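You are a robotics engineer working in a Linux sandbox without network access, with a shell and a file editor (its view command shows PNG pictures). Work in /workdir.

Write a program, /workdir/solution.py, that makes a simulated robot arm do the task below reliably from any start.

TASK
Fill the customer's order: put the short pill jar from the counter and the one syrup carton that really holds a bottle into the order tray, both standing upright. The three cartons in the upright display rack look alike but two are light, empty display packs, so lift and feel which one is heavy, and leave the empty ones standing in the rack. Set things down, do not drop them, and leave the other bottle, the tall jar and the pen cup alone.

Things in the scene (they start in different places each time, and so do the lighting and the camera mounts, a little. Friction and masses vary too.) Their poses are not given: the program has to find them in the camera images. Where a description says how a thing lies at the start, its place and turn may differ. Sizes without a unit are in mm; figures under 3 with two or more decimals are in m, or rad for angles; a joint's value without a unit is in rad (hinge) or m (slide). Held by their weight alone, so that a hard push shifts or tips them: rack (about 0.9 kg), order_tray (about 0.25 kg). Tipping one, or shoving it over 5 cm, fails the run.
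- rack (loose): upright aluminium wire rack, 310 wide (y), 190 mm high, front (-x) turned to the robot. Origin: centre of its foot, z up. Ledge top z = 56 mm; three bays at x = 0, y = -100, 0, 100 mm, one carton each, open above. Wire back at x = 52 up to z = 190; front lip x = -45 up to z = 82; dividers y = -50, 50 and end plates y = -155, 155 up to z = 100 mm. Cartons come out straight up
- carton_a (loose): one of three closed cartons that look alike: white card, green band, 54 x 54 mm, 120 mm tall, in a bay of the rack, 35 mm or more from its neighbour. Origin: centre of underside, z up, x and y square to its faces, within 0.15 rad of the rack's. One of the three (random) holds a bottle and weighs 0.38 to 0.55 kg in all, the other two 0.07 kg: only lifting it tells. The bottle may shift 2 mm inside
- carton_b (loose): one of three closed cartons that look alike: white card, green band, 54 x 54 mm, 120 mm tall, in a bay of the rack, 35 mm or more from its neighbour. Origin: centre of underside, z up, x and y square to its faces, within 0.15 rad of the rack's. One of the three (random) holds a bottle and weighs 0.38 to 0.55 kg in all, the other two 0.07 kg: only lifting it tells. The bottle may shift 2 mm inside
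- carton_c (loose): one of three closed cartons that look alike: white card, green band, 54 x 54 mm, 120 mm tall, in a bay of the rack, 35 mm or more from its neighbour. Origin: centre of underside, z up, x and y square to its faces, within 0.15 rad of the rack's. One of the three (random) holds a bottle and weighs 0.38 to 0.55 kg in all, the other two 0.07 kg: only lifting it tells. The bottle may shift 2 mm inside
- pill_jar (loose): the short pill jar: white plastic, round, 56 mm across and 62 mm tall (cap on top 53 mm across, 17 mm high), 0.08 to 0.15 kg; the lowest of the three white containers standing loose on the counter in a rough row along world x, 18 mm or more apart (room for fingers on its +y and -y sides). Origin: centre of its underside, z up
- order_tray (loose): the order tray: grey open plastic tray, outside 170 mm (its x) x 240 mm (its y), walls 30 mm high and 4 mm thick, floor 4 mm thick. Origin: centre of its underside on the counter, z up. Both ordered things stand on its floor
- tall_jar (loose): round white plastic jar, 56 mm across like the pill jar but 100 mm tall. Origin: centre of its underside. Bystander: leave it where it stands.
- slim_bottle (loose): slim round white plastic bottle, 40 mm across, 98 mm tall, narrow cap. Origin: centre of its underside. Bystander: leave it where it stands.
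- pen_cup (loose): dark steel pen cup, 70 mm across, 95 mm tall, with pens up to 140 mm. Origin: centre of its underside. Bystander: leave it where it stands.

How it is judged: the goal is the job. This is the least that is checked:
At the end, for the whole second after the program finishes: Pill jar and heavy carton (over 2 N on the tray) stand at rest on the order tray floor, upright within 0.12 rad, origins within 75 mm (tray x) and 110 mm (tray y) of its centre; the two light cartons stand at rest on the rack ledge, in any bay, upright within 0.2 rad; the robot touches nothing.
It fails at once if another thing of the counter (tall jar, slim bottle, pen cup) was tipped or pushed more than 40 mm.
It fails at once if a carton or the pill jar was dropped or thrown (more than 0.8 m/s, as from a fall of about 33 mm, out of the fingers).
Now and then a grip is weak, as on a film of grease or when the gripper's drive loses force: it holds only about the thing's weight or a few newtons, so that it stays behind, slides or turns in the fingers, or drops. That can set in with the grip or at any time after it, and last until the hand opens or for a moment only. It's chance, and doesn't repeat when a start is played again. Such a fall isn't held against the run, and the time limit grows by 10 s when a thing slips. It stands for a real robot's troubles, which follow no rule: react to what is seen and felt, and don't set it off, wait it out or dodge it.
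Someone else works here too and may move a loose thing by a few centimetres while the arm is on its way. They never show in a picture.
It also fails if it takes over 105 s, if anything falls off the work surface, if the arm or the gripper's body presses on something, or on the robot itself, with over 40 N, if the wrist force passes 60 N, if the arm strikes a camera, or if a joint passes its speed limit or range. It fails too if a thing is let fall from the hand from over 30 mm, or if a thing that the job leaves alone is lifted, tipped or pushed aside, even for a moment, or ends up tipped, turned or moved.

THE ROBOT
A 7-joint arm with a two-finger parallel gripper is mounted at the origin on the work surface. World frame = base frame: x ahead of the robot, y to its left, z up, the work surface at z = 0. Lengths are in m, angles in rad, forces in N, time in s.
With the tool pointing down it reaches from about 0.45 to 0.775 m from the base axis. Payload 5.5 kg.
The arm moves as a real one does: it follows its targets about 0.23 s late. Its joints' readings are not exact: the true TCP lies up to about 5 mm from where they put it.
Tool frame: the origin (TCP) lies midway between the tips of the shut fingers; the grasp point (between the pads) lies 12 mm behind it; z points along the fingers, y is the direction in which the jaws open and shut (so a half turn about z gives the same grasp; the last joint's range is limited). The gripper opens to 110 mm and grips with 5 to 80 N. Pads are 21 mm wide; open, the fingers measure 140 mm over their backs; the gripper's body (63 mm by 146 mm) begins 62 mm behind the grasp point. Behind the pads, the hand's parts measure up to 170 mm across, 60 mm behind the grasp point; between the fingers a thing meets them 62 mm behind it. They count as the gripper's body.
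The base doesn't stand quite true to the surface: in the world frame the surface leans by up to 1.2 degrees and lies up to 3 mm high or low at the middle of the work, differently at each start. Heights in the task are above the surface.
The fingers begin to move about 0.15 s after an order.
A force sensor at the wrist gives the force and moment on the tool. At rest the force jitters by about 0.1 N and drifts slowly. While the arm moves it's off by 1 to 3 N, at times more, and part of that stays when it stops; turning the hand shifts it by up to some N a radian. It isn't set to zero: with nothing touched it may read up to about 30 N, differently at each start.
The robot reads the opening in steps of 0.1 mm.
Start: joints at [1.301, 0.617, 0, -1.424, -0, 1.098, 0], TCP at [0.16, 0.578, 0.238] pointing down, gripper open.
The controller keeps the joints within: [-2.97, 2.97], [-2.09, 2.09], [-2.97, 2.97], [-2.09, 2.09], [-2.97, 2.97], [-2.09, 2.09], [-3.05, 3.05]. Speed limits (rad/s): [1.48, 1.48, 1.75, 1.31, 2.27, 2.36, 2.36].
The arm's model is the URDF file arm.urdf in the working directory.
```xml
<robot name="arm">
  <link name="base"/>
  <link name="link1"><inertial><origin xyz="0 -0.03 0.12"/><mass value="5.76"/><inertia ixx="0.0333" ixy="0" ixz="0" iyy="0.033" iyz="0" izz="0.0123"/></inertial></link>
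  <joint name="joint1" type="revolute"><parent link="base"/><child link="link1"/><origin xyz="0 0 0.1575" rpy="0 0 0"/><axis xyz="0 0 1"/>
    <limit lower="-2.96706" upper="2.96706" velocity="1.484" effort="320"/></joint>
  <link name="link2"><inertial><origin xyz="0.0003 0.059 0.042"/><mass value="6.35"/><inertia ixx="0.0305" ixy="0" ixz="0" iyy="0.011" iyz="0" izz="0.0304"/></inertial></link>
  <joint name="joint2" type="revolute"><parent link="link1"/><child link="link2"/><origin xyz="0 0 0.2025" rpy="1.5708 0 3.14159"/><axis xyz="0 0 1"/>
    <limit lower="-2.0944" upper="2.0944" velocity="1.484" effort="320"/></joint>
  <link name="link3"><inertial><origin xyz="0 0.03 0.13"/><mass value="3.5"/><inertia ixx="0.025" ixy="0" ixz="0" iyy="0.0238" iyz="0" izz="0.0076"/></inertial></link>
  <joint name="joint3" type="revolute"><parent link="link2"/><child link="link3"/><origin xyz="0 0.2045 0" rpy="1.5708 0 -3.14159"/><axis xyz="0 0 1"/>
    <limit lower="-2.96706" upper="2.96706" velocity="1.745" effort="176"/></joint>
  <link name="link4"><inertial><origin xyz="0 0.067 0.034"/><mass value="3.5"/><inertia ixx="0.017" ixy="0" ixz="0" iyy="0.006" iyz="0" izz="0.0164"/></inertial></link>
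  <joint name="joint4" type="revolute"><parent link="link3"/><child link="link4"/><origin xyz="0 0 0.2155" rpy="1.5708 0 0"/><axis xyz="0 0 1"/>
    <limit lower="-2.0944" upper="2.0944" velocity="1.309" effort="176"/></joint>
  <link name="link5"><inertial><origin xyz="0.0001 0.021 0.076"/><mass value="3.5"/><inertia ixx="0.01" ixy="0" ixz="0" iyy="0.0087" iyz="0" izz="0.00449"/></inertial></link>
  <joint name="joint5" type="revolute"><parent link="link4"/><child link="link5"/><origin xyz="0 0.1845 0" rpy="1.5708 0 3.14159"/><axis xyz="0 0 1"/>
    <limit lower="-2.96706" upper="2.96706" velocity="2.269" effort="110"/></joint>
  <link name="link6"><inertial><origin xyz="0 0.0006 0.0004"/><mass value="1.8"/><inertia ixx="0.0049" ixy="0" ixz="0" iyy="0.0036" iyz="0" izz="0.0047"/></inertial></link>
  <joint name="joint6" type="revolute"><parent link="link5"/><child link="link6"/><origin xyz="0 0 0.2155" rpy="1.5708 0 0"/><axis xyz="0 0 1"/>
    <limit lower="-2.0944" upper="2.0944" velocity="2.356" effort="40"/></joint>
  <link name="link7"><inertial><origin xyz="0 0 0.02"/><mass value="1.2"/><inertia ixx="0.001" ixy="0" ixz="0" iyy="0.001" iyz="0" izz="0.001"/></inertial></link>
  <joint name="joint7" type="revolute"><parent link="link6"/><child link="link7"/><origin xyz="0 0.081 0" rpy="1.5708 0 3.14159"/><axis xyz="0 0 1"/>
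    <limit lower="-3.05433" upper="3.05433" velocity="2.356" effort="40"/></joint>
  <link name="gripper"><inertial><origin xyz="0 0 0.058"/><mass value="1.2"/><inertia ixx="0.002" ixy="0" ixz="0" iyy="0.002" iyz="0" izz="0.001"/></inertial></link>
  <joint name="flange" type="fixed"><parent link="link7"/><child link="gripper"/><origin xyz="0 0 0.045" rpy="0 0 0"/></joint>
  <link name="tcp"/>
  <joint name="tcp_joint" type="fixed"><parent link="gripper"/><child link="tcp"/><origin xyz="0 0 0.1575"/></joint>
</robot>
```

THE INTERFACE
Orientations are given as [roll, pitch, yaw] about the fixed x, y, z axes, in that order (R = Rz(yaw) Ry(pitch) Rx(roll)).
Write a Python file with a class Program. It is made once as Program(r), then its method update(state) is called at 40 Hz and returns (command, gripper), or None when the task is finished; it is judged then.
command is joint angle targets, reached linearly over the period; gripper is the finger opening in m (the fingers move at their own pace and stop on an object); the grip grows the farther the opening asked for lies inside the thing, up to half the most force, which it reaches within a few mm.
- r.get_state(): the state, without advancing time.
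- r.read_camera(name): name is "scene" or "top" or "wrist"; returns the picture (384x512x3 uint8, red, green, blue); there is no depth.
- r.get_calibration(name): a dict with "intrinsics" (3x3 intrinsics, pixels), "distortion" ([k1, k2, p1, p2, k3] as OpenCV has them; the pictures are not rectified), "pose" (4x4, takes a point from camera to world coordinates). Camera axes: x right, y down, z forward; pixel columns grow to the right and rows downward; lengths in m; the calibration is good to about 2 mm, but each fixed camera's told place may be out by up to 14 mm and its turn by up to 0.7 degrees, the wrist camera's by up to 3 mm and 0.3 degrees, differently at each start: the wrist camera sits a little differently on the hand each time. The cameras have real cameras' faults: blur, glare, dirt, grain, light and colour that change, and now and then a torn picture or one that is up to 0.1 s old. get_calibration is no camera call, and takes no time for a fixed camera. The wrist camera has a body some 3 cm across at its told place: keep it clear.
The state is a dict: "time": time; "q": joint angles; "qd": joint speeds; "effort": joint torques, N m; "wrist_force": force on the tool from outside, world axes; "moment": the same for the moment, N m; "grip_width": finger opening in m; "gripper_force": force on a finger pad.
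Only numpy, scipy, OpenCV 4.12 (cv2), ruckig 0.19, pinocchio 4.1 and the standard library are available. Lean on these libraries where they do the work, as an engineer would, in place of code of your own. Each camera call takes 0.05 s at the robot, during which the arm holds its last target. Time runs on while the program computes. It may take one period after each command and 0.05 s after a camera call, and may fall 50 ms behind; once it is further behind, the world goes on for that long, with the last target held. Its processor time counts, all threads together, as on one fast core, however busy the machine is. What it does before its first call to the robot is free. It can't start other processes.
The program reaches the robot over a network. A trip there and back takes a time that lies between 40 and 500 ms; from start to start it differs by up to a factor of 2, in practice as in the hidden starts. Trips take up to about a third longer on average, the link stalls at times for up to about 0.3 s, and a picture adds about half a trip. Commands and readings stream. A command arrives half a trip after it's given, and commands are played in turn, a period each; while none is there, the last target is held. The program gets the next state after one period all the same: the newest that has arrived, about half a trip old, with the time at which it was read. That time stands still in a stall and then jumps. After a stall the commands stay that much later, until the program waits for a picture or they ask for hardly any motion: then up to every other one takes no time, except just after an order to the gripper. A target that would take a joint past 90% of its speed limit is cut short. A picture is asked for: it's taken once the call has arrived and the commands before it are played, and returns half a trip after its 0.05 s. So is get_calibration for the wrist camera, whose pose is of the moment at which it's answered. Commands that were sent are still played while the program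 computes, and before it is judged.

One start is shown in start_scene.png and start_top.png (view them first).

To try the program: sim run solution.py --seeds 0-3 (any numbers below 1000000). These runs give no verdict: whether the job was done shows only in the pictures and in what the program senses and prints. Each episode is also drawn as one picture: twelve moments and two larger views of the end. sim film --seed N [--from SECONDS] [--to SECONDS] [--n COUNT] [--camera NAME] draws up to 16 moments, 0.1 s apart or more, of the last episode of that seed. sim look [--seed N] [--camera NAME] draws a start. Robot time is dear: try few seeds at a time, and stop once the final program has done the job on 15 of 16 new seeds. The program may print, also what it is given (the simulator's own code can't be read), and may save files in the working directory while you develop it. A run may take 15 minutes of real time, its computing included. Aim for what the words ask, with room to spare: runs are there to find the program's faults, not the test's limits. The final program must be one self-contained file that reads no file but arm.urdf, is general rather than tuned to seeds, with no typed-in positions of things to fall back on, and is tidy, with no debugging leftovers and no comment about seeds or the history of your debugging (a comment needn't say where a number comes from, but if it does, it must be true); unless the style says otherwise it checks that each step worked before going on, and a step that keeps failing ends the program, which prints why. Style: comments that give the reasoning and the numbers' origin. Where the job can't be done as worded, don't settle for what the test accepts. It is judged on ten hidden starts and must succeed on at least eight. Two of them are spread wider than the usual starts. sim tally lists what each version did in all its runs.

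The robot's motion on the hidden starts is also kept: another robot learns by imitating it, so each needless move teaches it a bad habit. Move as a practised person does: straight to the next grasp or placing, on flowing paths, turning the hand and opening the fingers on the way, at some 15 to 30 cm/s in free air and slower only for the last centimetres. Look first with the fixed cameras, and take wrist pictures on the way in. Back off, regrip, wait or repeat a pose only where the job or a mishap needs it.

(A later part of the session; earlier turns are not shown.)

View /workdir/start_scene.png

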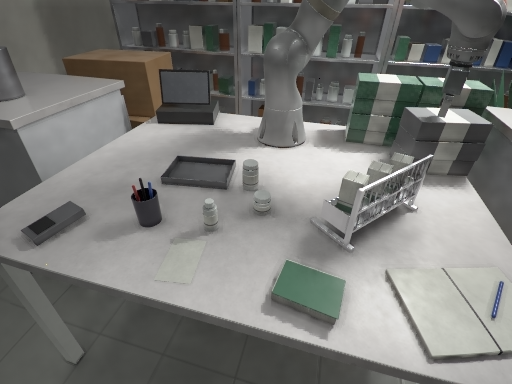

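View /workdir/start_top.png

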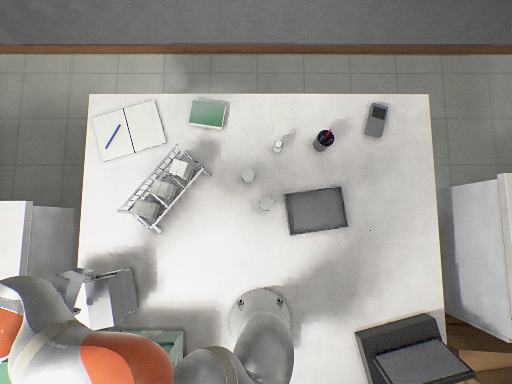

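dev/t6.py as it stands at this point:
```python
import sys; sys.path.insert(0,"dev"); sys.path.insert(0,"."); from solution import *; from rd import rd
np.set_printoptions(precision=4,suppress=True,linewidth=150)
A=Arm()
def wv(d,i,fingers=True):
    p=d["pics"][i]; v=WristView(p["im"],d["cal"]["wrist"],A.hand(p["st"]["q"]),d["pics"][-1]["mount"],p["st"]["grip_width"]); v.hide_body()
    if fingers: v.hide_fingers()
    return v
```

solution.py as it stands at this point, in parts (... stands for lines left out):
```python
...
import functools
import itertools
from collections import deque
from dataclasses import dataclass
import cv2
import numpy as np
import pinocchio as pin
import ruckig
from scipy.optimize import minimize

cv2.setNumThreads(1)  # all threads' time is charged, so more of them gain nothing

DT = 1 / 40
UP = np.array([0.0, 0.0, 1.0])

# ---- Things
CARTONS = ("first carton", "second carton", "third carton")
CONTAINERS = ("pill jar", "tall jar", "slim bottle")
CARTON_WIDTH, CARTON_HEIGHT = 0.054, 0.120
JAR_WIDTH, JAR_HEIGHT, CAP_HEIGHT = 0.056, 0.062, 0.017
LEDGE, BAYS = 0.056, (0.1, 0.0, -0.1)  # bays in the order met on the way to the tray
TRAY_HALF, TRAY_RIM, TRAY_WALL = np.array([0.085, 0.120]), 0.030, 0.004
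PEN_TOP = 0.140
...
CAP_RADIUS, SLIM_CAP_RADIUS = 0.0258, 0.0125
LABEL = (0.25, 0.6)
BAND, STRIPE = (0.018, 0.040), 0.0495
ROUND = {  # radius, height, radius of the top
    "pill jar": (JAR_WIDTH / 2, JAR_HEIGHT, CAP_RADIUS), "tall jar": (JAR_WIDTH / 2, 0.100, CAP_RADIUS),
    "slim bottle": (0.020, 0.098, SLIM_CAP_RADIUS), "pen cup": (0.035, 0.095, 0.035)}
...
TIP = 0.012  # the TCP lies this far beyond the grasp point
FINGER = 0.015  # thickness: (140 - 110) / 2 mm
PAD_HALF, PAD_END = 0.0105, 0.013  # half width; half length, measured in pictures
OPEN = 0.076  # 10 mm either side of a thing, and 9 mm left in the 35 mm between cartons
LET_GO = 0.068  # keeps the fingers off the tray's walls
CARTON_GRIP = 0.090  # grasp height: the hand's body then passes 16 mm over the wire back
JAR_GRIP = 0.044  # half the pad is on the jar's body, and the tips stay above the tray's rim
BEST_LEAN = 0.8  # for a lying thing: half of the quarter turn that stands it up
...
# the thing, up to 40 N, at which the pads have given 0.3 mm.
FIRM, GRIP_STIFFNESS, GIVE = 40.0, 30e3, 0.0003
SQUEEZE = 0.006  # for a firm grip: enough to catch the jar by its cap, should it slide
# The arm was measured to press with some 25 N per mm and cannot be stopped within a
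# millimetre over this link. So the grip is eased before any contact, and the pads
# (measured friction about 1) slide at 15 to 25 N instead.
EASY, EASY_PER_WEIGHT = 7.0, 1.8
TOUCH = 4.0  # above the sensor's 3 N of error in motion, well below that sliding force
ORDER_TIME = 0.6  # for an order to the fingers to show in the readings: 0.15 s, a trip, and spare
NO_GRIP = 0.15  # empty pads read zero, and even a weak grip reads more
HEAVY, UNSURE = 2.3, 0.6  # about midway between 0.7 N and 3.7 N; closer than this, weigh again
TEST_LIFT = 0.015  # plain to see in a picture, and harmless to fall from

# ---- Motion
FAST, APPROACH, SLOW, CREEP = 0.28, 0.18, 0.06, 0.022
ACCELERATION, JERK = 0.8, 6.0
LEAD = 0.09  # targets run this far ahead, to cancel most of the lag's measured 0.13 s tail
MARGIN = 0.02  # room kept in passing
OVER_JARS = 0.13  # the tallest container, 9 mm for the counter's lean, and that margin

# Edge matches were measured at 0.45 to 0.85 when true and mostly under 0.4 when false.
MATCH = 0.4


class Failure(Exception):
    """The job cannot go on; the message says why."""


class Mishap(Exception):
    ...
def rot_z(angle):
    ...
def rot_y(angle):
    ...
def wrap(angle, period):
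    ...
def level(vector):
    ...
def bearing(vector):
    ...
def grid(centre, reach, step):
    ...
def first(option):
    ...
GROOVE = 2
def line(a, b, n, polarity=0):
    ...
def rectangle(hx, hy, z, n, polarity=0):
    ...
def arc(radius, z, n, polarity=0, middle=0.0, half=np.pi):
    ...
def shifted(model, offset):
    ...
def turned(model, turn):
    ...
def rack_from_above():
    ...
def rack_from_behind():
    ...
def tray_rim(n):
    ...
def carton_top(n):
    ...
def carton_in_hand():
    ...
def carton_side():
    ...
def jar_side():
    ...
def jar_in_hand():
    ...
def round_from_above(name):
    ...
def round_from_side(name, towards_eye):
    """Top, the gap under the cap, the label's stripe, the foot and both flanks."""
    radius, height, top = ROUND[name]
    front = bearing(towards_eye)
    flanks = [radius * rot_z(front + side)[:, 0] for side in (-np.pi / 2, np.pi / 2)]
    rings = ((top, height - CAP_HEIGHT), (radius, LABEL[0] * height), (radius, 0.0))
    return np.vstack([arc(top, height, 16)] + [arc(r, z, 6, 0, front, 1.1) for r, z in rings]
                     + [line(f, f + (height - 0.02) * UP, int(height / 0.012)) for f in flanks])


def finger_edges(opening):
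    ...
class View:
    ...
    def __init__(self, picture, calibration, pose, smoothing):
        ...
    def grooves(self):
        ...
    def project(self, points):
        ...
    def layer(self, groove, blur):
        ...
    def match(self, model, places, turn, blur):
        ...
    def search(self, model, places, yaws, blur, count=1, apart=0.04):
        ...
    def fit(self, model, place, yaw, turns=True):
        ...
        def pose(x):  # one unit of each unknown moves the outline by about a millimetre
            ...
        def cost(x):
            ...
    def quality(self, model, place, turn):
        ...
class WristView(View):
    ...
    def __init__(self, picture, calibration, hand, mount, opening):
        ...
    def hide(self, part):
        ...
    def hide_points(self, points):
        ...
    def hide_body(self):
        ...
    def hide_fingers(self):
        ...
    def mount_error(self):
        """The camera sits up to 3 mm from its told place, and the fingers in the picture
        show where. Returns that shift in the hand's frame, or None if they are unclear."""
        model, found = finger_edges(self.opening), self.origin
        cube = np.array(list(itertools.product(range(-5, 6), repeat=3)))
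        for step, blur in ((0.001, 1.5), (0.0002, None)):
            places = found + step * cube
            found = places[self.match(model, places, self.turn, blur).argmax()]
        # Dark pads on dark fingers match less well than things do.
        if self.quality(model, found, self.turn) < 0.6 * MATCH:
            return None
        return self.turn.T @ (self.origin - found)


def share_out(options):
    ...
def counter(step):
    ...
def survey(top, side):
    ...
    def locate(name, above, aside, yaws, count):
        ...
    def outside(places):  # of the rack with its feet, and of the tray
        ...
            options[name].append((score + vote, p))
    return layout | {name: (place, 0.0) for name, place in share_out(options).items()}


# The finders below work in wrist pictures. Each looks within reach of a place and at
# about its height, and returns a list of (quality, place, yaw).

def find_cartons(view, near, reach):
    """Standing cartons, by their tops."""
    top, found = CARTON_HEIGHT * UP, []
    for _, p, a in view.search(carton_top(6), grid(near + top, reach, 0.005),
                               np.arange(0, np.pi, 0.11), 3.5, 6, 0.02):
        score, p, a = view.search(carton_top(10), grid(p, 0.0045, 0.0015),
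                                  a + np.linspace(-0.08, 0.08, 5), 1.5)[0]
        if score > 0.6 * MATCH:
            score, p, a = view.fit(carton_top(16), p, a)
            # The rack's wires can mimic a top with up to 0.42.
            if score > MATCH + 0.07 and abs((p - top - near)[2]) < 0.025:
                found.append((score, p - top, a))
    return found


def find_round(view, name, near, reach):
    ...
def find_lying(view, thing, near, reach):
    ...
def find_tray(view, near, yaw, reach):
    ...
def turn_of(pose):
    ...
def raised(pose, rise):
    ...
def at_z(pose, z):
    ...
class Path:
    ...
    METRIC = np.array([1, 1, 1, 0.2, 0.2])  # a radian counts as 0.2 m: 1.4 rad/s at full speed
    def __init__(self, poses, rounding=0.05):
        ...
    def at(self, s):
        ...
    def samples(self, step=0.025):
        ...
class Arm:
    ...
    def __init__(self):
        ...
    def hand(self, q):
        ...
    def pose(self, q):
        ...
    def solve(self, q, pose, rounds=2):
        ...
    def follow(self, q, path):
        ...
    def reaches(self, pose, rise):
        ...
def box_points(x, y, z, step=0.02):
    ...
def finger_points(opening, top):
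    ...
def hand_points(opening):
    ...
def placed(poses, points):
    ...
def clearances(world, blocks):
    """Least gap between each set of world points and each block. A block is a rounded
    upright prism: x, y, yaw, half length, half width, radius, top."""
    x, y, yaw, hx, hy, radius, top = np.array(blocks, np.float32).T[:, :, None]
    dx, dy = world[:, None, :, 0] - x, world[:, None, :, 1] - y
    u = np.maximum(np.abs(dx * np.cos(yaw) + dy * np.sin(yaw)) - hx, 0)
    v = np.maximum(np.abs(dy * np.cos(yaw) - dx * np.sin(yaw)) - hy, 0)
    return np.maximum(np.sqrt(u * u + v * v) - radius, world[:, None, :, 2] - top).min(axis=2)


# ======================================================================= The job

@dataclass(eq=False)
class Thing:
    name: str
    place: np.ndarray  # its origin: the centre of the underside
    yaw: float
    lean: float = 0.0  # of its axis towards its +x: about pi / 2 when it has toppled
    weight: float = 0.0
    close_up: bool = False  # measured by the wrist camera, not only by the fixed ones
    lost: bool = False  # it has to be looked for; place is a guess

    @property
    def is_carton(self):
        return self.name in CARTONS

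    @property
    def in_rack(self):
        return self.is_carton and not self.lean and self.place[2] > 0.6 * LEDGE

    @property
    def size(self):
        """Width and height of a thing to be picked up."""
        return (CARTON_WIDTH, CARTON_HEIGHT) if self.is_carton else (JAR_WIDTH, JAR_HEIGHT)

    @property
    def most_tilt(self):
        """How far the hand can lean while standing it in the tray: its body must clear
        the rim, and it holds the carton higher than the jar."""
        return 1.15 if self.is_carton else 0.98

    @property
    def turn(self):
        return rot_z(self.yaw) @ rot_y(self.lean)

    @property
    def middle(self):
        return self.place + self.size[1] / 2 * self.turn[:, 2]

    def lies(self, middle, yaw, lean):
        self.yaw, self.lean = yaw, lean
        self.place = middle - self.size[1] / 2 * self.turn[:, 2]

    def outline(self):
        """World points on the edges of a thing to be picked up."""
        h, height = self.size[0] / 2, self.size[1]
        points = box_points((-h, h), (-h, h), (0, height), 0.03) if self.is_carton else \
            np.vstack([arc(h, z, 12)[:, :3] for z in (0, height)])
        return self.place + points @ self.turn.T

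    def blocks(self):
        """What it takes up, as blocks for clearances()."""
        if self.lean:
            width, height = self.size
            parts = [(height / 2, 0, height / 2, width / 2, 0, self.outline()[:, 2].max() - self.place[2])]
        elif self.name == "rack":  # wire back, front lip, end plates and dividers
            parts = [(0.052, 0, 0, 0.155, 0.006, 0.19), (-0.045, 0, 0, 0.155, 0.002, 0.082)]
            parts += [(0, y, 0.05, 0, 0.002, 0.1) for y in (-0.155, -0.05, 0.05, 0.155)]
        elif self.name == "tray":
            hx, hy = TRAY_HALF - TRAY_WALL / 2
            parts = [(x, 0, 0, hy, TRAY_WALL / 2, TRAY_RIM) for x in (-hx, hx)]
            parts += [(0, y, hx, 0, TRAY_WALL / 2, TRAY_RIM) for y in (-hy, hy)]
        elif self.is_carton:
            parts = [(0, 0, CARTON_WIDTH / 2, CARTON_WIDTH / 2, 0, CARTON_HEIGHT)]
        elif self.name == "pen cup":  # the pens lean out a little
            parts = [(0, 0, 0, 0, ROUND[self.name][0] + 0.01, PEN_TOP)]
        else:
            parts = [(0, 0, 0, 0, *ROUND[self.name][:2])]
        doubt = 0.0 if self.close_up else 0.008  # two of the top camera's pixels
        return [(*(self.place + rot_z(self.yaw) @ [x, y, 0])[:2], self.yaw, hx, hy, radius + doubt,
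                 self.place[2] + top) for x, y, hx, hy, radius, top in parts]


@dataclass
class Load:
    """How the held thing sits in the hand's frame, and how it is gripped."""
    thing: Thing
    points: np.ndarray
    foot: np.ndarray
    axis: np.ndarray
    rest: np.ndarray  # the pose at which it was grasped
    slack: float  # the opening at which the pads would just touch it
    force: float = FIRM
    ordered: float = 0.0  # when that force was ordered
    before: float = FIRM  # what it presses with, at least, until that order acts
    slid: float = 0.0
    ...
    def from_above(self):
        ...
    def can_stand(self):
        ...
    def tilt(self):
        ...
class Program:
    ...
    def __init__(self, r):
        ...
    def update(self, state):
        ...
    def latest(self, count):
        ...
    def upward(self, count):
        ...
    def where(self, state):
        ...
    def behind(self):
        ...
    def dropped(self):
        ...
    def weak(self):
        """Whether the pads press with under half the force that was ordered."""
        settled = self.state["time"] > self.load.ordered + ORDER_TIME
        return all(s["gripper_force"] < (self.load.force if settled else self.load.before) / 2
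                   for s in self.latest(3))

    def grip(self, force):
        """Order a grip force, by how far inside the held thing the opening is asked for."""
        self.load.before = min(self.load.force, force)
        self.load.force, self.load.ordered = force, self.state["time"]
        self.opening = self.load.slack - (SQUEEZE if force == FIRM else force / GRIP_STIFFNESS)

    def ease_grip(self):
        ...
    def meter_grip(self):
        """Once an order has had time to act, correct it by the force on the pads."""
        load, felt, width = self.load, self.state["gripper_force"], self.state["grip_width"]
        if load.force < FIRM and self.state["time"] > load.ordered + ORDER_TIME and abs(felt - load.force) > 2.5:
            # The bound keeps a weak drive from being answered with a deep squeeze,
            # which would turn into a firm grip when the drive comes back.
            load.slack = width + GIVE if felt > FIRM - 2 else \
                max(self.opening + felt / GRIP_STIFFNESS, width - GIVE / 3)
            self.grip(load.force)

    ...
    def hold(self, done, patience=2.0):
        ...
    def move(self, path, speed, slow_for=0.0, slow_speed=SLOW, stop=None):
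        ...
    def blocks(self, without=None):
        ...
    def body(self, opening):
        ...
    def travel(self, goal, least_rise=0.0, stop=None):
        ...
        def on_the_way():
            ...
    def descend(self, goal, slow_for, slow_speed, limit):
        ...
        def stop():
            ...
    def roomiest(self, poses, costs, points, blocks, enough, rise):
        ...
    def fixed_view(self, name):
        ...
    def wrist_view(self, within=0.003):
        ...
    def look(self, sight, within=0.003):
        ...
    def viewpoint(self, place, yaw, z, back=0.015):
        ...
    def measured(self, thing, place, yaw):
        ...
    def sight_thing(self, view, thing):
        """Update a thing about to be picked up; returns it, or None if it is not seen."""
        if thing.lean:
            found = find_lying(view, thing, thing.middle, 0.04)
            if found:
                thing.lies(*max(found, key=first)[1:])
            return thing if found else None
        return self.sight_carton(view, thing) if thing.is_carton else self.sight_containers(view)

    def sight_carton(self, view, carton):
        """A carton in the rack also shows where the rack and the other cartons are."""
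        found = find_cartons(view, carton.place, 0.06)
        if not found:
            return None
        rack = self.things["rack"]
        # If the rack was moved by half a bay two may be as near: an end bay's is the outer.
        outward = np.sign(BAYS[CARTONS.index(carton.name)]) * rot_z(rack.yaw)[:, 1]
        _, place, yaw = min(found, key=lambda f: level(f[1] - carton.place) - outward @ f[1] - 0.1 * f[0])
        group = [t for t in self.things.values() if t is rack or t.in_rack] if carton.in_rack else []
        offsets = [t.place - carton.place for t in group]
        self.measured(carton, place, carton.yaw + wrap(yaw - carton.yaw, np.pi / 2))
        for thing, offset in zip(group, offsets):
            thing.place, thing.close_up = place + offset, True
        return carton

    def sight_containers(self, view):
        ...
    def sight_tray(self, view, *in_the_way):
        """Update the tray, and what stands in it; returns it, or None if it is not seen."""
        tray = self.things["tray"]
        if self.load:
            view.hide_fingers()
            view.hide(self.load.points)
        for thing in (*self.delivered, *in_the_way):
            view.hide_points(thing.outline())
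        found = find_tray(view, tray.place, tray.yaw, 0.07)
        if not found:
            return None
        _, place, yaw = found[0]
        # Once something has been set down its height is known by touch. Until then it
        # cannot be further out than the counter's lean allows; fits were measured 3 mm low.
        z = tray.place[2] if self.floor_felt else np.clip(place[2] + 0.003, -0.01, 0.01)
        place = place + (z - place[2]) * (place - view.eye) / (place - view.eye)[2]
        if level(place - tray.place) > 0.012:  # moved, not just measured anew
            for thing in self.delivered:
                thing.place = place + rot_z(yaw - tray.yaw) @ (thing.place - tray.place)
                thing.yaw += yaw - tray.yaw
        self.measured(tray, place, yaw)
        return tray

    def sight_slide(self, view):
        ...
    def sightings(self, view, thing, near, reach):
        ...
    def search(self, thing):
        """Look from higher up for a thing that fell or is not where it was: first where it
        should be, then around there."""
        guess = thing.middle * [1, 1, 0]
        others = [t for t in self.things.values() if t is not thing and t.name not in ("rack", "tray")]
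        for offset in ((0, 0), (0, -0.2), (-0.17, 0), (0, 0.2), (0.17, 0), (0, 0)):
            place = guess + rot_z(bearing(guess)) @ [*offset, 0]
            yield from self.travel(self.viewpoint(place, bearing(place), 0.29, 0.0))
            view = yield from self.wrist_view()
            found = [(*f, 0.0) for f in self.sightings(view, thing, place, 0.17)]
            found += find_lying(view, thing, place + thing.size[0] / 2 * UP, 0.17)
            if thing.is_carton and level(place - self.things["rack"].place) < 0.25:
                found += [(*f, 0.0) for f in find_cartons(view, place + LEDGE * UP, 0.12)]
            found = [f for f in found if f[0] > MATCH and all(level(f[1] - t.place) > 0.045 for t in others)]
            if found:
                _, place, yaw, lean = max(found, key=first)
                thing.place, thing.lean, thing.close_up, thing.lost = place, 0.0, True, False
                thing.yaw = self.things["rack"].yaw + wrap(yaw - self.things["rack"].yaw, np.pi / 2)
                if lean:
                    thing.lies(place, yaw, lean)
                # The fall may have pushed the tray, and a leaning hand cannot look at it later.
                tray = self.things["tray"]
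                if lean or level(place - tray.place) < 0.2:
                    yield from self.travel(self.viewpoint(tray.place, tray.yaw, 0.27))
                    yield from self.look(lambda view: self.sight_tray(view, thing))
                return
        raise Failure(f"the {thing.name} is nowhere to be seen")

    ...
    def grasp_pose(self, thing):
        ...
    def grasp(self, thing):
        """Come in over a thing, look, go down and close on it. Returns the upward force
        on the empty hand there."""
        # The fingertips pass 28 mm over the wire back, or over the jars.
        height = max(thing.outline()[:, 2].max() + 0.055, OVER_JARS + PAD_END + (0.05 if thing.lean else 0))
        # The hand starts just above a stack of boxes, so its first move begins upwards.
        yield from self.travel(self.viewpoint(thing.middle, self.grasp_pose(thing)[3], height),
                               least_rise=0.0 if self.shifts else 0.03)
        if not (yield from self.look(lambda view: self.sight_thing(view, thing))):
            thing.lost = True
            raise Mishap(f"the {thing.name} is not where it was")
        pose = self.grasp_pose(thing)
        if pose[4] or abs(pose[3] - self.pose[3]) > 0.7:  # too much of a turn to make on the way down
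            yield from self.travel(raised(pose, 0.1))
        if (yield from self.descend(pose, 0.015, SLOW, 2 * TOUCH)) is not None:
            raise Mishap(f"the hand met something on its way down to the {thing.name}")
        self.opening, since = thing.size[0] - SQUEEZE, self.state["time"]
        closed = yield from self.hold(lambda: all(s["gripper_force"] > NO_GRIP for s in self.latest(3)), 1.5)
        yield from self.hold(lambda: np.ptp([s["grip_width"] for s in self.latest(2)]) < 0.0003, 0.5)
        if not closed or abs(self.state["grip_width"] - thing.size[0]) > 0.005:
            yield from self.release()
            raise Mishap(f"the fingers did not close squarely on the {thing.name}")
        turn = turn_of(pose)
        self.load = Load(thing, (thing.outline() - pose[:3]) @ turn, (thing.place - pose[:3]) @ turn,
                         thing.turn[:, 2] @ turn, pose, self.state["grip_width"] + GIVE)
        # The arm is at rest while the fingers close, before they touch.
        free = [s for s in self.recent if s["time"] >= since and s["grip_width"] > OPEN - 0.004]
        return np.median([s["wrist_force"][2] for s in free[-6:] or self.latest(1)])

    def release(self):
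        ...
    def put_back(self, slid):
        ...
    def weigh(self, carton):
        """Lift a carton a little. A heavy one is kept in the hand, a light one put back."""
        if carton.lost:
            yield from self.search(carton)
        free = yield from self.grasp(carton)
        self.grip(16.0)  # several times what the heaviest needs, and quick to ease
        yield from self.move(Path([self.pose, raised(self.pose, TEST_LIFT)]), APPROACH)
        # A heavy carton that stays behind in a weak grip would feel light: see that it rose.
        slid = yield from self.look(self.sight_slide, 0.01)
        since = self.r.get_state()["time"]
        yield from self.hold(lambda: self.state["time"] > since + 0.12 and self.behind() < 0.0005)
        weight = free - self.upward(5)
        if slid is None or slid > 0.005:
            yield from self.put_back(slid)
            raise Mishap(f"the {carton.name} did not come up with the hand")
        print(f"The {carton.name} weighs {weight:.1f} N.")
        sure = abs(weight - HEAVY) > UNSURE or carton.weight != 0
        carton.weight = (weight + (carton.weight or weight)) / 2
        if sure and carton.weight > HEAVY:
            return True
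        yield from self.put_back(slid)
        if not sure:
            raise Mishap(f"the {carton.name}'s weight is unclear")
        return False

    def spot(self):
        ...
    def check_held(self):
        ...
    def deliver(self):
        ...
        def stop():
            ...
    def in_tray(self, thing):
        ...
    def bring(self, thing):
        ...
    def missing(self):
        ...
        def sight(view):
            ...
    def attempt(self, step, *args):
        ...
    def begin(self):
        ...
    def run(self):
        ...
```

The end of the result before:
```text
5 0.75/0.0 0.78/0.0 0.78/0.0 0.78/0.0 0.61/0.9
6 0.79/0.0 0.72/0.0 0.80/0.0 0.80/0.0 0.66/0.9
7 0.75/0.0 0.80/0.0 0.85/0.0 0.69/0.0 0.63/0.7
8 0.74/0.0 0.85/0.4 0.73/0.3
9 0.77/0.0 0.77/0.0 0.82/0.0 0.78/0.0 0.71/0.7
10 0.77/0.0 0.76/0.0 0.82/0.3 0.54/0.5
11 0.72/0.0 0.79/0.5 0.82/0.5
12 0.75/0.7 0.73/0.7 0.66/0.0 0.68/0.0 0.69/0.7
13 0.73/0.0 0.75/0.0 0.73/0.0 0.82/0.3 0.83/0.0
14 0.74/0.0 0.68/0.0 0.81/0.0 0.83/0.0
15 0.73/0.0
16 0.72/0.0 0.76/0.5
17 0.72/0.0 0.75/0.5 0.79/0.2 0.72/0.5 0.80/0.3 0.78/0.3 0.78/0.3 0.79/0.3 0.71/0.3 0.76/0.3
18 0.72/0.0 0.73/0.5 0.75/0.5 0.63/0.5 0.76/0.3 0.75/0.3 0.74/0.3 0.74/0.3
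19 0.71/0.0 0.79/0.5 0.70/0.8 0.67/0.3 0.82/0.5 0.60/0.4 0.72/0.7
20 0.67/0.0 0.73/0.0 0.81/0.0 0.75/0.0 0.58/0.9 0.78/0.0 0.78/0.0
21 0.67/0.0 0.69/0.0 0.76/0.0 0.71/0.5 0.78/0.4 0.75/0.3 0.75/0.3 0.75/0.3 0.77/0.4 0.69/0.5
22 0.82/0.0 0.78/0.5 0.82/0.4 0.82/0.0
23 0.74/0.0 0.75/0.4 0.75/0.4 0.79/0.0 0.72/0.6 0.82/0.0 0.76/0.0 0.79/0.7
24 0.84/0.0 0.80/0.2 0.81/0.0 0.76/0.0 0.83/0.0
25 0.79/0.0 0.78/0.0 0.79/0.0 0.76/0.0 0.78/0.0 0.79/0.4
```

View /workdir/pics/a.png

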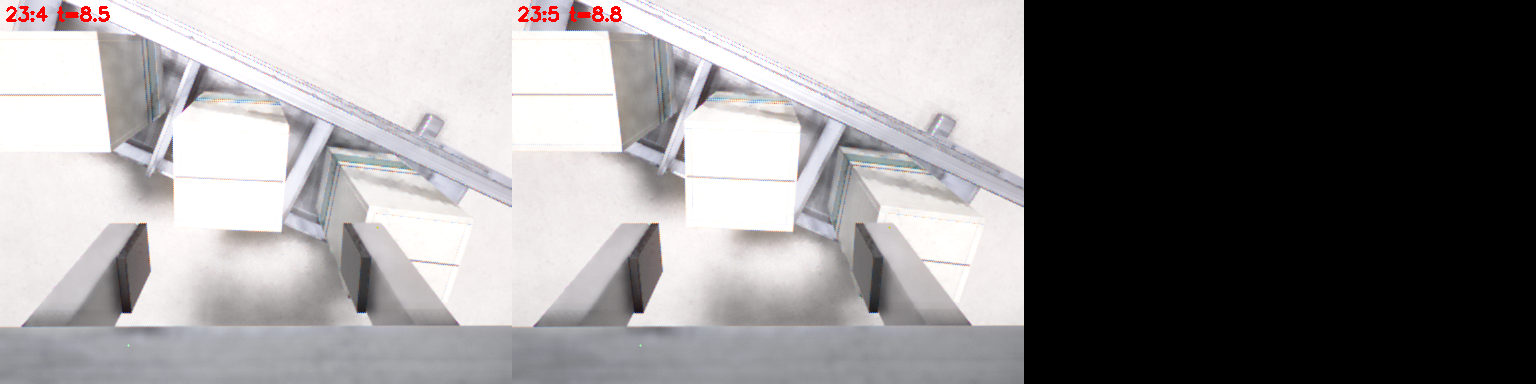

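```bash
cd /workdir; python3 - <<'E'
s=open("solution.py").read()
def rep(a,b):
    global s
    assert s.count(a)==1,a
    s=s.replace(a,b)
rep('''        # Dark pads on dark fingers match less well than things do.
        if self.quality(model, found, self.turn) < 0.6 * MATCH:''','''        if self.quality(model, found, self.turn) < MATCH:''')
a=s.index("def find_cartons("); b=s.index("        score, p, a = view.search(carton_top(10)")
s=s[:a]+'''def find_cartons(view, near, reach, yaw=None):
    """Standing cartons, by their tops. With a yaw, only those about square to it."""
    top, found = CARTON_HEIGHT * UP, []
    yaws = np.arange(0, np.pi, 0.1)
    if yaw is not None:
        yaws = yaw + yaws[np.abs(wrap(yaws, np.pi / 2)) < 0.37]
    # Blurring takes more from the thin seam than from the outline, so here it counts twice.
    rough = np.vstack([carton_top(6), carton_top(6)[-12:]])
    for _, p, a in view.search(rough, grid(near + top, reach, 0.004), yaws, 3.0, 8, 0.015):
'''+s[b:]
rep("found = find_cartons(view, carton.place, 0.06)","found = find_cartons(view, carton.place, 0.06, carton.yaw)")
rep('''            found = [(*f, 0.0) for f in self.sightings(view, thing, place, 0.17)]
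            found += find_lying(view, thing, place + thing.size[0] / 2 * UP, 0.17)
            if thing.is_carton and level(place - self.things["rack"].place) < 0.25:
                found += [(*f, 0.0) for f in find_cartons(view, place + LEDGE * UP, 0.12)]
            found = [f for f in found if f[0] > MATCH and all(level(f[1] - t.place) > 0.045 for t in others)]
''','''            lying = find_lying(view, thing, place + thing.size[0] / 2 * UP, 0.17)
            standing = self.sightings(view, thing, place, 0.17)
            if thing.is_carton and level(place - self.things["rack"].place) < 0.25:
                standing += find_cartons(view, place + LEDGE * UP, 0.12)
            # Parts of other things, and the stripe of a lying thing, can pass for a top.
            taken = [t.place for t in others] + [f[1] for f in lying if f[0] > CLEAR_MATCH]
            found = [(*f, 0.0) for f in standing if f[0] > CLEAR_MATCH and all(level(f[1] - p) > 0.05 for p in taken)]
            found += [f for f in lying if f[0] > CLEAR_MATCH or all(level(f[1] - t.place) > 0.06 for t in others)]
''')
rep("MATCH = 0.4\n","MATCH, CLEAR_MATCH = 0.4, 0.5\n")
rep('''                thing.lies(*max(found, key=first)[1:])
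''','''                thing.lies(*max(found, key=first)[1:])
            jar = self.things["pill jar"]  # it may have been moved, and be in the fingers' way
            beside = [] if thing is jar else find_round(view, jar.name, jar.place, 0.045)
            if beside and max(beside, key=first)[0] > CLEAR_MATCH:
                jar.place = max(beside, key=first)[1]
''')
rep('''        if slid is None or slid > 0.005:
''','''        if self.dropped() or (self.weak() if slid is None else slid > 0.005):
''')
rep("np.clip(place[2] + 0.003, -0.01, 0.01)","np.clip(place[2] + 0.003, -0.012, 0.012)")
open("solution.py","w").write(s)
E
cat > dev/reg.py <<'E'
import sys,re,time; sys.path.insert(0,"dev"); from t6 import *
rng=np.random.default_rng(0)
def deg(im,m):
    x=im.astype(np.float32)
    if m=="bright": x=x*(285/np.percentile(x,85))
    if m=="noise": x=x*(70/np.percentile(x,85))+rng.normal(0,5,x.shape)
    if m=="blur": x=cv2.GaussianBlur(x,(0,0),1.5)
    return np.clip(x,0,255).astype(np.uint8)
cases=[]
for k in map(int,sys.argv[1:]):
    d=rd(k); P=d["pics"]
    for i,p in enumerate(P[:-1]):
        if p["n"]!="wrist": continue
        nx=P[i+1]; H=A.hand(p["st"]["q"])
        if not p["held"] and nx["held"]:
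            n=nx["held"]; pl,yaw=nx["things"][n]
            if n=="pill jar" and abs(pl[2])<.015 and abs(H[2,3]-.143)<.005: cases.append(("jar",k,d,i,p["things"][n],pl))
            elif "carton" in n and pl[2]>.045: cases.append(("carton",k,d,i,p["things"][n],pl))
        if p["held"] and "carton" in p["held"] and H[2,3]<.19 and p["things"][p["held"]][0][2]>.045: cases.append(("hand",k,d,i,None,None))
for m in ("plain","bright","noise","blur"):
  for kind in ("carton","jar","hand"):
    Q=[];bad=[];T=0
    for kd,k,d,i,g,pl in cases:
        if kd!=kind: continue
        im=d["pics"][i]["im"]; d["pics"][i]["im"]=deg(im,m); t0=time.process_time(); v=wv(d,i,kind!="hand"); d["pics"][i]["im"]=im
        if kind=="hand":
            P=Program(None); t=Thing("first carton",0,0); P.load=Load(t,None,np.array([0,0,-.09]),UP,None,0); r=P.sight_slide(v)
            if r is None or r>.004: bad.append((k,i,r and round(float(r),3)))
            Q.append(v.quality(carton_in_hand(),v.origin+.03*UP,v.turn)); continue
        f=find_cartons(v,g[0],.06,g[1]) if kind=="carton" else find_round(v,"pill jar",g[0],.065); T+=time.process_time()-t0
        f=[x for x in f if level(x[1]-pl)<.07]
        if not f: bad.append((k,i,"none")); continue
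        b=max(f,key=first); Q.append(b[0])
        if level(b[1]-pl)>.004 or abs(b[1][2]-pl[2])>.007: bad.append((k,i,np.round((b[1]-pl)*1000).tolist()))
    print(m,kind,len(Q),"q min %.2f med %.2f"%(min(Q),np.median(Q)),"%dms"%(T/len(Q)*1000),bad)
E
python3 dev/reg.py $(seq 5 14) 20 21 22 23 24 25
```

```text
plain carton 34 q min 0.61 med 0.71 59ms []
plain jar 15 q min 0.49 med 0.61 35ms []
plain hand 32 q min 0.18 med 0.47 0ms []
bright carton 33 q min 0.50 med 0.63 65ms [(14, 2, 'none')]
bright jar 14 q min 0.39 med 0.51 38ms [(5, 9, 'none'), (11, 5, [-1.0, 1.0, -9.0])]
bright hand 32 q min 0.20 med 0.47 0ms []
noise carton 31 q min 0.49 med 0.57 55ms [(12, 4, 'none'), (23, 2, 'none'), (23, 5, 'none')]
noise jar 15 q min 0.35 med 0.49 36ms []
noise hand 32 q min 0.12 med 0.35 0ms [(10, 3, None), (10, 5, None), (25, 3, None)]
blur carton 34 q min 0.57 med 0.67 68ms []
blur jar 15 q min 0.43 med 0.61 34ms []
blur hand 32 q min 0.19 med 0.47 0ms []
```

```bash
cd /workdir; cat > dev/t14.py <<'E'
import sys,pickle; sys.path.insert(0,"dev"); from t6 import *; import solution as S
sets=[]
for k in range(16):
    d=pickle.load(open(f"data/g{k}.pkl","rb")); sets.append([(d[n][1],d[n+"_cal"]) for n in ("top","scene")])
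for k in (11,12,13,14,20,21,22,23,24,25):
    d=rd(k); sets.append([(d["pics"][i]["im"],d["cal"][n]) for i,n in enumerate(("top","scene"))])
so=S.share_out
def spy(o):
    r=so(o); sc=lambda n,p:max([x[0] for x in o[n] if level(x[1]-p)<.025],default=0); a,b=r["pill jar"],r["tall jar"]
    M.append((sc("pill jar",a)+sc("tall jar",b)-sc("pill jar",b)-sc("tall jar",a),a[:2].copy(),r["slim bottle"][:2].copy())); return r
S.share_out=spy; old=S.round_from_side
def new(name,eye):
    radius, height, top = ROUND[name]; front = bearing(eye)
    flanks = [radius * rot_z(front + side)[:, 0] for side in (-np.pi / 2, np.pi / 2)]
    rings = ((top, height - CAP_HEIGHT, GROOVE), (radius, LABEL[0] * height, GROOVE), (radius, 0.0, 0))
    return np.vstack([arc(top, height, 16)] + [arc(r, z, 8, p, front, 1.1) for r, z, p in rings]+ [line(f, f + (height - 0.02) * UP, int(height / 0.012)) for f in flanks])
res=[]
for f in (old,new):
    S.round_from_side=f; M=[]
    for s in sets: survey(*[View(im,c,c["pose"],.6) for im,c in s])
    res.append(M)
for i,(a,b) in enumerate(zip(*res)): print(i,"%.2f %.2f"%(a[0],b[0]),a[1],b[1],"slim differs" if level(a[2]-b[2])>.02 else "", "DIFF" if level(a[1]-b[1])>.02 else "")
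E
python3 dev/t14.py
```

```text
0 0.35 0.37 [ 0.654 -0.142] [ 0.654 -0.142]  
1 0.22 0.28 [ 0.514 -0.126] [ 0.514 -0.126]  
2 0.14 0.26 [ 0.462 -0.106] [ 0.462 -0.106]  
3 0.34 0.24 [ 0.674 -0.126] [ 0.674 -0.126]  
4 0.12 0.14 [ 0.562 -0.102] [ 0.562 -0.102]  
5 0.42 0.52 [0.55  0.054] [0.55  0.054]  
6 0.13 0.18 [ 0.538 -0.114] [ 0.538 -0.114]  
7 0.23 0.33 [ 0.67  -0.082] [ 0.67  -0.082]  
8 0.21 0.31 [0.502 0.034] [0.502 0.034]  
9 0.29 0.31 [ 0.502 -0.138] [ 0.502 -0.138]  
10 0.42 0.52 [0.63  0.002] [0.63  0.002]  
11 0.02 0.09 [ 0.418 -0.026] [0.554 0.014]  DIFF
12 0.34 0.41 [0.674 0.022] [0.674 0.022]  
13 0.37 0.51 [0.562 0.002] [0.562 0.002]  
14 0.20 0.31 [0.526 0.062] [0.526 0.062]  
15 0.19 0.35 [ 0.634 -0.082] [ 0.634 -0.082]  
16 0.25 0.36 [ 0.694 -0.118] [ 0.694 -0.118]  
17 0.33 0.49 [ 0.622 -0.066] [ 0.622 -0.066]  
18 0.26 0.39 [0.41  0.022] [0.41  0.022]  
19 0.34 0.45 [ 0.502 -0.006] [ 0.502 -0.006]  
20 0.22 0.30 [0.45  0.026] [0.45  0.026]  
21 0.15 0.26 [ 0.59  -0.102] [ 0.59  -0.102]  
22 0.26 0.31 [ 0.442 -0.102] [ 0.442 -0.102]  
23 0.47 0.52 [ 0.682 -0.074] [ 0.682 -0.074]  
24 0.36 0.39 [ 0.514 -0.006] [ 0.514 -0.006]  
25 0.47 0.54 [0.69  0.066] [0.69  0.066]
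```

```bash
cd /workdir; python3 - <<'E'
s=open("solution.py").read()
def rep(a,b):
    global s
    assert s.count(a)==1,a
    s=s.replace(a,b)
rep("rings = ((top, height - CAP_HEIGHT), (radius, LABEL[0] * height), (radius, 0.0))","rings = ((top, height - CAP_HEIGHT, GROOVE), (radius, LABEL[0] * height, GROOVE), (radius, 0.0, 0))")
rep("[arc(r, z, 6, 0, front, 1.1) for r, z in rings]","[arc(r, z, 8, kind, front, 1.1) for r, z, kind in rings]")
rep('''                found.append((score, p - top, a))
    return found
''','''                found.append((score, p - top, a))
    # One top can give several fits, shifted along its seam: keep its best.
    return [f for f in found if not any(g[0] > f[0] and level(g[1] - f[1]) < CARTON_WIDTH for g in found)]
''')
rep('''        _, place, yaw = min(found, key=lambda f: level(f[1] - carton.place) - outward @ f[1] - 0.1 * f[0])
''','''        clear = [f for f in found if f[0] > max(map(first, found)) - 0.2]
        _, place, yaw = min(clear, key=lambda f: level(f[1] - carton.place) - outward @ f[1])
''')
rep('''        """Whether the pads press with under half the force that was ordered."""
        settled = self.state["time"] > self.load.ordered + ORDER_TIME
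        return all(s["gripper_force"] < (self.load.force if settled else self.load.before) / 2
                   for s in self.latest(3))''','''        """Whether the pads have lost half their force."""
        return all(s["gripper_force"] < self.load.reached / 2 for s in self.latest(3))''')
rep("        self.load.before = min(self.load.force, force)\n","        self.load.reached = min(self.load.reached, force)\n")
rep("    before: float = FIRM  # what it presses with, at least, until that order acts\n","    reached: float = FIRM  # how much of it has been felt\n")
a=s.index("        if load.force < FIRM and self.state"); b=s.index("            self.grip(load.force)")
s=s[:a]+'''        load.reached = max(load.reached, min(felt, load.force))
        if load.force < FIRM and self.state["time"] > load.ordered + ORDER_TIME and abs(felt - load.force) > 2.5:
            # The bounds keep a late reading from being answered by letting go, and a weak
            # drive by a deep squeeze that would turn firm when the drive comes back.
            load.slack = width + GIVE if felt > FIRM - 2 else \\
                np.clip(self.opening + felt / GRIP_STIFFNESS, width - GIVE / 3, width + GIVE)
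'''+s[b:]
rep("TOUCH = 4.0","TOUCH = 5.0")
rep("SLOW, 2 * TOUCH)","SLOW, 1.5 * TOUCH)")
open("solution.py","w").write(s)
E
cat > dev/fuzz.py <<'E'
import sys,time; sys.path.insert(0,"."); from solution import *; import solution as S
np.set_printoptions(precision=3,suppress=True,linewidth=150)
class P(Program):
    def wrist_view(s,within=0): return None; yield
    def sight_thing(s,v,t):
        for o in ([x for x in s.things.values() if x.in_rack or x.name=="rack"] if t.is_carton else [t]): o.close_up=True
        s.shifts.append(0); return t
    def sight_tray(s,v,*a): s.things["tray"].close_up=True; return True
    def sight_slide(s,v): return 0.0
    def sightings(s,*a): return [1]
    def begin(s): s.things=s.T; yield s.q,s.opening
class R:
    def get_calibration(s,n): return {"pose":np.eye(4)}
    def get_state(s): return s.st
def layout(g):
    U=g.uniform
    while True:
        rack=np.array([U(.42,.68),U(.1,.42),0]); ry=U(.4,1.15); tray=np.array([U(.33,.65),U(-.5,-.18),0]); T=[Thing("rack",rack,ry),Thing("tray",tray,U(-.4,.4))]
        T+=[Thing(n,rack+rot_z(ry)@[0,y,LEDGE],ry+U(.2,.5)) for n,y in zip(CARTONS,BAYS)]
        T+=[Thing(n,np.array([U(.4,.76),U(-.17,.1),0]),0) for n in CONTAINERS]+[Thing("pen cup",np.array([U(.66,.8),U(-.4,-.18),0]),0)]
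        if not all(.44<level(t.place)<.778 for t in T[2:6]) or not .42<level(tray)<.75: continue
        ok=all(level(a.place-b.place)>.074 for a,b in itertools.combinations(T[5:],2))
        for t in T[5:]:
            ok&=np.any(np.abs((t.place-rack)@rot_z(ry))[:2]>[.11,.2]) and np.any(np.abs((t.place-tray)@rot_z(T[1].yaw))[:2]>TRAY_HALF+.04)
        if ok: return {t.name:t for t in T}
out=[]; S.print=lambda *a: out.append(" ".join(map(str,a)))
times=[];mx=[];cpu=[]
for seed in range(int(sys.argv[1])):
    g=np.random.default_rng(seed); r=R(); p=P(r); p.T=layout(g); heavy=CARTONS[g.integers(3)]; L0={n:(t.place.copy(),round(t.yaw,2)) for n,t in p.T.items()}
    q=np.array([1.301,.617,0,-1.424,0,1.098,0]); w=.11; t=0; out.clear(); m=0; c0=0
    while t<105:
        f=0; gf=0; width=w; L=p.load
        if w<.056: width=.054 if p.pose[2]>.1 and not L or L and L.thing.is_carton else .056; gf=L.force if L else 40
        if L:
            f=-(4.5 if L.thing.name==heavy else .7)
            if (p.pose[:3]+L.points@turn_of(p.pose).T)[:,2].min()<.004 and p.load.force<FIRM: f=20
        r.st=dict(time=t,q=q if p.q is None else p.q,wrist_force=np.array([0,0,f]),grip_width=width,gripper_force=gf); t0=time.process_time(); c=p.update(r.st); c0=max(c0,time.process_time()-t0)
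        if c is None: break
        m=max(m,np.max(np.abs(c[0]-q)/DT/p.arm.model.velocityLimit)); q,w=c; t+=DT
    times.append(t); mx.append(m); cpu.append(c0)
    if any("Mishap" in o or "Stopped" in o for o in out) or t>30 or m>.9: print(seed,round(t,1),round(m,2),out[-2:],"held",p.load and p.load.thing.name,{n:L0[n] for n in ("rack","tray","pill jar","tall jar")})
print(np.percentile(times,[0,50,100]),np.percentile(mx,[50,100]),np.percentile(cpu,[50,100]))
E
python3 dev/fuzz.py 200 | sed 's/array//g'
```

```text
Traceback (most recent call last):
  File "/workdir/dev/fuzz.py", line 37, in <module>
    r.st=dict(time=t,q=q if p.q is None else p.q,wrist_force=np.array([0,0,f]),grip_width=width,gripper_force=gf); t0=time.process_time(); c=p.update(r.st); c0=max(c0,time.process_time()-t0)
                                                                                                                                             ~~~~~~~~^^^^^^
  File "/workdir/solution.py", line 794, in update
    return next(self.script, None)
  File "/workdir/solution.py", line 1393, in run
    yield from self.attempt(self.bring, thing)
  File "/workdir/solution.py", line 1363, in attempt
    return (yield from step(*args))
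            ^^^^^^^^^^^^^^^^^^^^^^
  File "/workdir/solution.py", line 1337, in bring
    yield from self.search(thing)
  File "/workdir/solution.py", line 1117, in search
    lying = find_lying(view, thing, place + thing.size[0] / 2 * UP, 0.17)
  File "/workdir/solution.py", line 504, in find_lying
    for _, p, a in view.search(flat[::2], grid(near, reach, 0.004), np.arange(0, 2 * np.pi, 0.12), 3.0, 4, 0.012):
                   ^^^^^^^^^^^
AttributeError: 'NoneType' object has no attribute 'search'
```

```bash
cd /workdir; sed -i 's/if w<.056:/if w<.06:/' dev/fuzz.py; python3 dev/fuzz.py 200 | sed 's/array//g'
```

```text
15 23.6 0.94 ['The second carton weighs 4.5 N.', 'The order is in the tray.'] held None {'rack': (([0.6  , 0.361, 0.   ]), 0.66), 'tray': (([ 0.344, -0.317,  0.   ]), -0.28), 'pill jar': (([0.751, 0.041, 0.   ]), 0), 'tall jar': (([ 0.704, -0.02 ,  0.   ]), 0)}
28 16.4 0.99 ['The first carton weighs 4.5 N.', 'The order is in the tray.'] held None {'rack': (([0.659, 0.277, 0.   ]), 0.47), 'tray': (([ 0.478, -0.206,  0.   ]), 0.38), 'pill jar': (([ 0.68 , -0.055,  0.   ]), 0), 'tall jar': (([0.474, 0.092, 0.   ]), 0)}
42 17.9 0.92 ['The first carton weighs 4.5 N.', 'The order is in the tray.'] held None {'rack': (([0.437, 0.365, 0.   ]), 0.87), 'tray': (([ 0.573, -0.387,  0.   ]), 0.38), 'pill jar': (([ 0.568, -0.158,  0.   ]), 0), 'tall jar': (([0.456, 0.014, 0.   ]), 0)}
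45 21.6 0.98 ['The second carton weighs 4.5 N.', 'The order is in the tray.'] held None {'rack': (([0.645, 0.302, 0.   ]), 0.44), 'tray': (([ 0.348, -0.462,  0.   ]), 0.16), 'pill jar': (([ 0.533, -0.128,  0.   ]), 0), 'tall jar': (([ 0.438, -0.136,  0.   ]), 0)}
59 18.7 0.94 ['The first carton weighs 4.5 N.', 'The order is in the tray.'] held None {'rack': (([0.573, 0.364, 0.   ]), 0.49), 'tray': (([ 0.451, -0.44 ,  0.   ]), -0.27), 'pill jar': (([ 0.736, -0.055,  0.   ]), 0), 'tall jar': (([ 0.654, -0.14 ,  0.   ]), 0)}
67 20.5 0.9 ['The first carton weighs 4.5 N.', 'The order is in the tray.'] held None {'rack': (([0.635, 0.36 , 0.   ]), 0.46), 'tray': (([ 0.369, -0.43 ,  0.   ]), 0.09), 'pill jar': (([ 0.73 , -0.141,  0.   ]), 0), 'tall jar': (([0.606, 0.041, 0.   ]), 0)}
73 25.3 0.94 ['The third carton weighs 4.5 N.', 'The order is in the tray.'] held None {'rack': (([0.5 , 0.31, 0.  ]), 0.96), 'tray': (([ 0.595, -0.381,  0.   ]), 0.35), 'pill jar': (([0.596, 0.097, 0.   ]), 0), 'tall jar': (([ 0.662, -0.111,  0.   ]), 0)}
82 19.9 0.95 ['The second carton weighs 4.5 N.', 'The order is in the tray.'] held None {'rack': (([0.573, 0.395, 0.   ]), 0.61), 'tray': (([ 0.395, -0.241,  0.   ]), -0.26), 'pill jar': (([ 0.543, -0.017,  0.   ]), 0), 'tall jar': (([ 0.722, -0.117,  0.   ]), 0)}
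84 25.5 0.9 ['The third carton weighs 4.5 N.', 'The order is in the tray.'] held None {'rack': (([0.663, 0.204, 0.   ]), 0.76), 'tray': (([ 0.383, -0.448,  0.   ]), -0.29), 'pill jar': (([0.462, 0.07 , 0.   ]), 0), 'tall jar': (([0.689, 0.015, 0.   ]), 0)}
93 26.1 0.92 ['The third carton weighs 4.5 N.', 'The order is in the tray.'] held None {'rack': (([0.6  , 0.181, 0.   ]), 0.92), 'tray': (([ 0.6  , -0.424,  0.   ]), 0.31), 'pill jar': (([0.648, 0.003, 0.   ]), 0), 'tall jar': (([0.468, 0.037, 0.   ]), 0)}
95 18.2 0.92 ['The first carton weighs 4.5 N.', 'The order is in the tray.'] held None {'rack': (([0.452, 0.356, 0.   ]), 0.58), 'tray': (([ 0.603, -0.372,  0.   ]), -0.13), 'pill jar': (([ 0.56 , -0.053,  0.   ]), 0), 'tall jar': (([ 0.471, -0.029,  0.   ]), 0)}
112 17.5 0.93 ['The first carton weighs 4.5 N.', 'The order is in the tray.'] held None {'rack': (([0.579, 0.388, 0.   ]), 0.44), 'tray': (([ 0.596, -0.345,  0.   ]), -0.36), 'pill jar': (([ 0.7  , -0.019,  0.   ]), 0), 'tall jar': (([0.522, 0.098, 0.   ]), 0)}
117 18.9 0.93 ['The second carton weighs 4.5 N.', 'The order is in the tray.'] held None {'rack': (([0.61 , 0.313, 0.   ]), 1.03), 'tray': (([ 0.624, -0.253,  0.   ]), -0.28), 'pill jar': (([ 0.505, -0.106,  0.   ]), 0), 'tall jar': (([0.423, 0.018, 0.   ]), 0)}
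128 23.1 1.0 ['The second carton weighs 4.5 N.', 'The order is in the tray.'] held None {'rack': (([0.674, 0.334, 0.   ]), 0.45), 'tray': (([ 0.602, -0.411,  0.   ]), -0.22), 'pill jar': (([0.612, 0.011, 0.   ]), 0), 'tall jar': (([0.515, 0.089, 0.   ]), 0)}
143 22.4 0.92 ['The third carton weighs 4.5 N.', 'The order is in the tray.'] held None {'rack': (([0.527, 0.413, 0.   ]), 0.78), 'tray': (([ 0.539, -0.274,  0.   ]), 0.31), 'pill jar': (([ 0.445, -0.076,  0.   ]), 0), 'tall jar': (([ 0.683, -0.085,  0.   ]), 0)}
176 20.3 0.94 ['The second carton weighs 4.5 N.', 'The order is in the tray.'] held None {'rack': (([0.615, 0.323, 0.   ]), 0.43), 'tray': (([ 0.411, -0.294,  0.   ]), 0.18), 'pill jar': (([0.497, 0.004, 0.   ]), 0), 'tall jar': (([0.637, 0.015, 0.   ]), 0)}
179 19.8 0.92 ['The second carton weighs 4.5 N.', 'The order is in the tray.'] held None {'rack': (([0.602, 0.306, 0.   ]), 0.51), 'tray': (([ 0.38 , -0.213,  0.   ]), 0.18), 'pill jar': (([0.551, 0.04 , 0.   ]), 0), 'tall jar': (([0.412, 0.091, 0.   ]), 0)}
186 18.2 0.95 ['The first carton weighs 4.5 N.', 'The order is in the tray.'] held None {'rack': (([0.558, 0.372, 0.   ]), 0.43), 'tray': (([ 0.346, -0.413,  0.   ]), 0.16), 'pill jar': (([ 0.536, -0.035,  0.   ]), 0), 'tall jar': (([ 0.403, -0.077,  0.   ]), 0)}
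194 18.9 0.93 ['The first carton weighs 4.5 N.', 'The order is in the tray.'] held None {'rack': (([0.645, 0.377, 0.   ]), 0.6), 'tray': (([ 0.484, -0.351,  0.   ]), 0.36), 'pill jar': (([0.551, 0.093, 0.   ]), 0), 'tall jar': (([ 0.44 , -0.082,  0.   ]), 0)}
[15.4  20.55 27.8 ] [0.758 0.998] [0.014 0.026]
```

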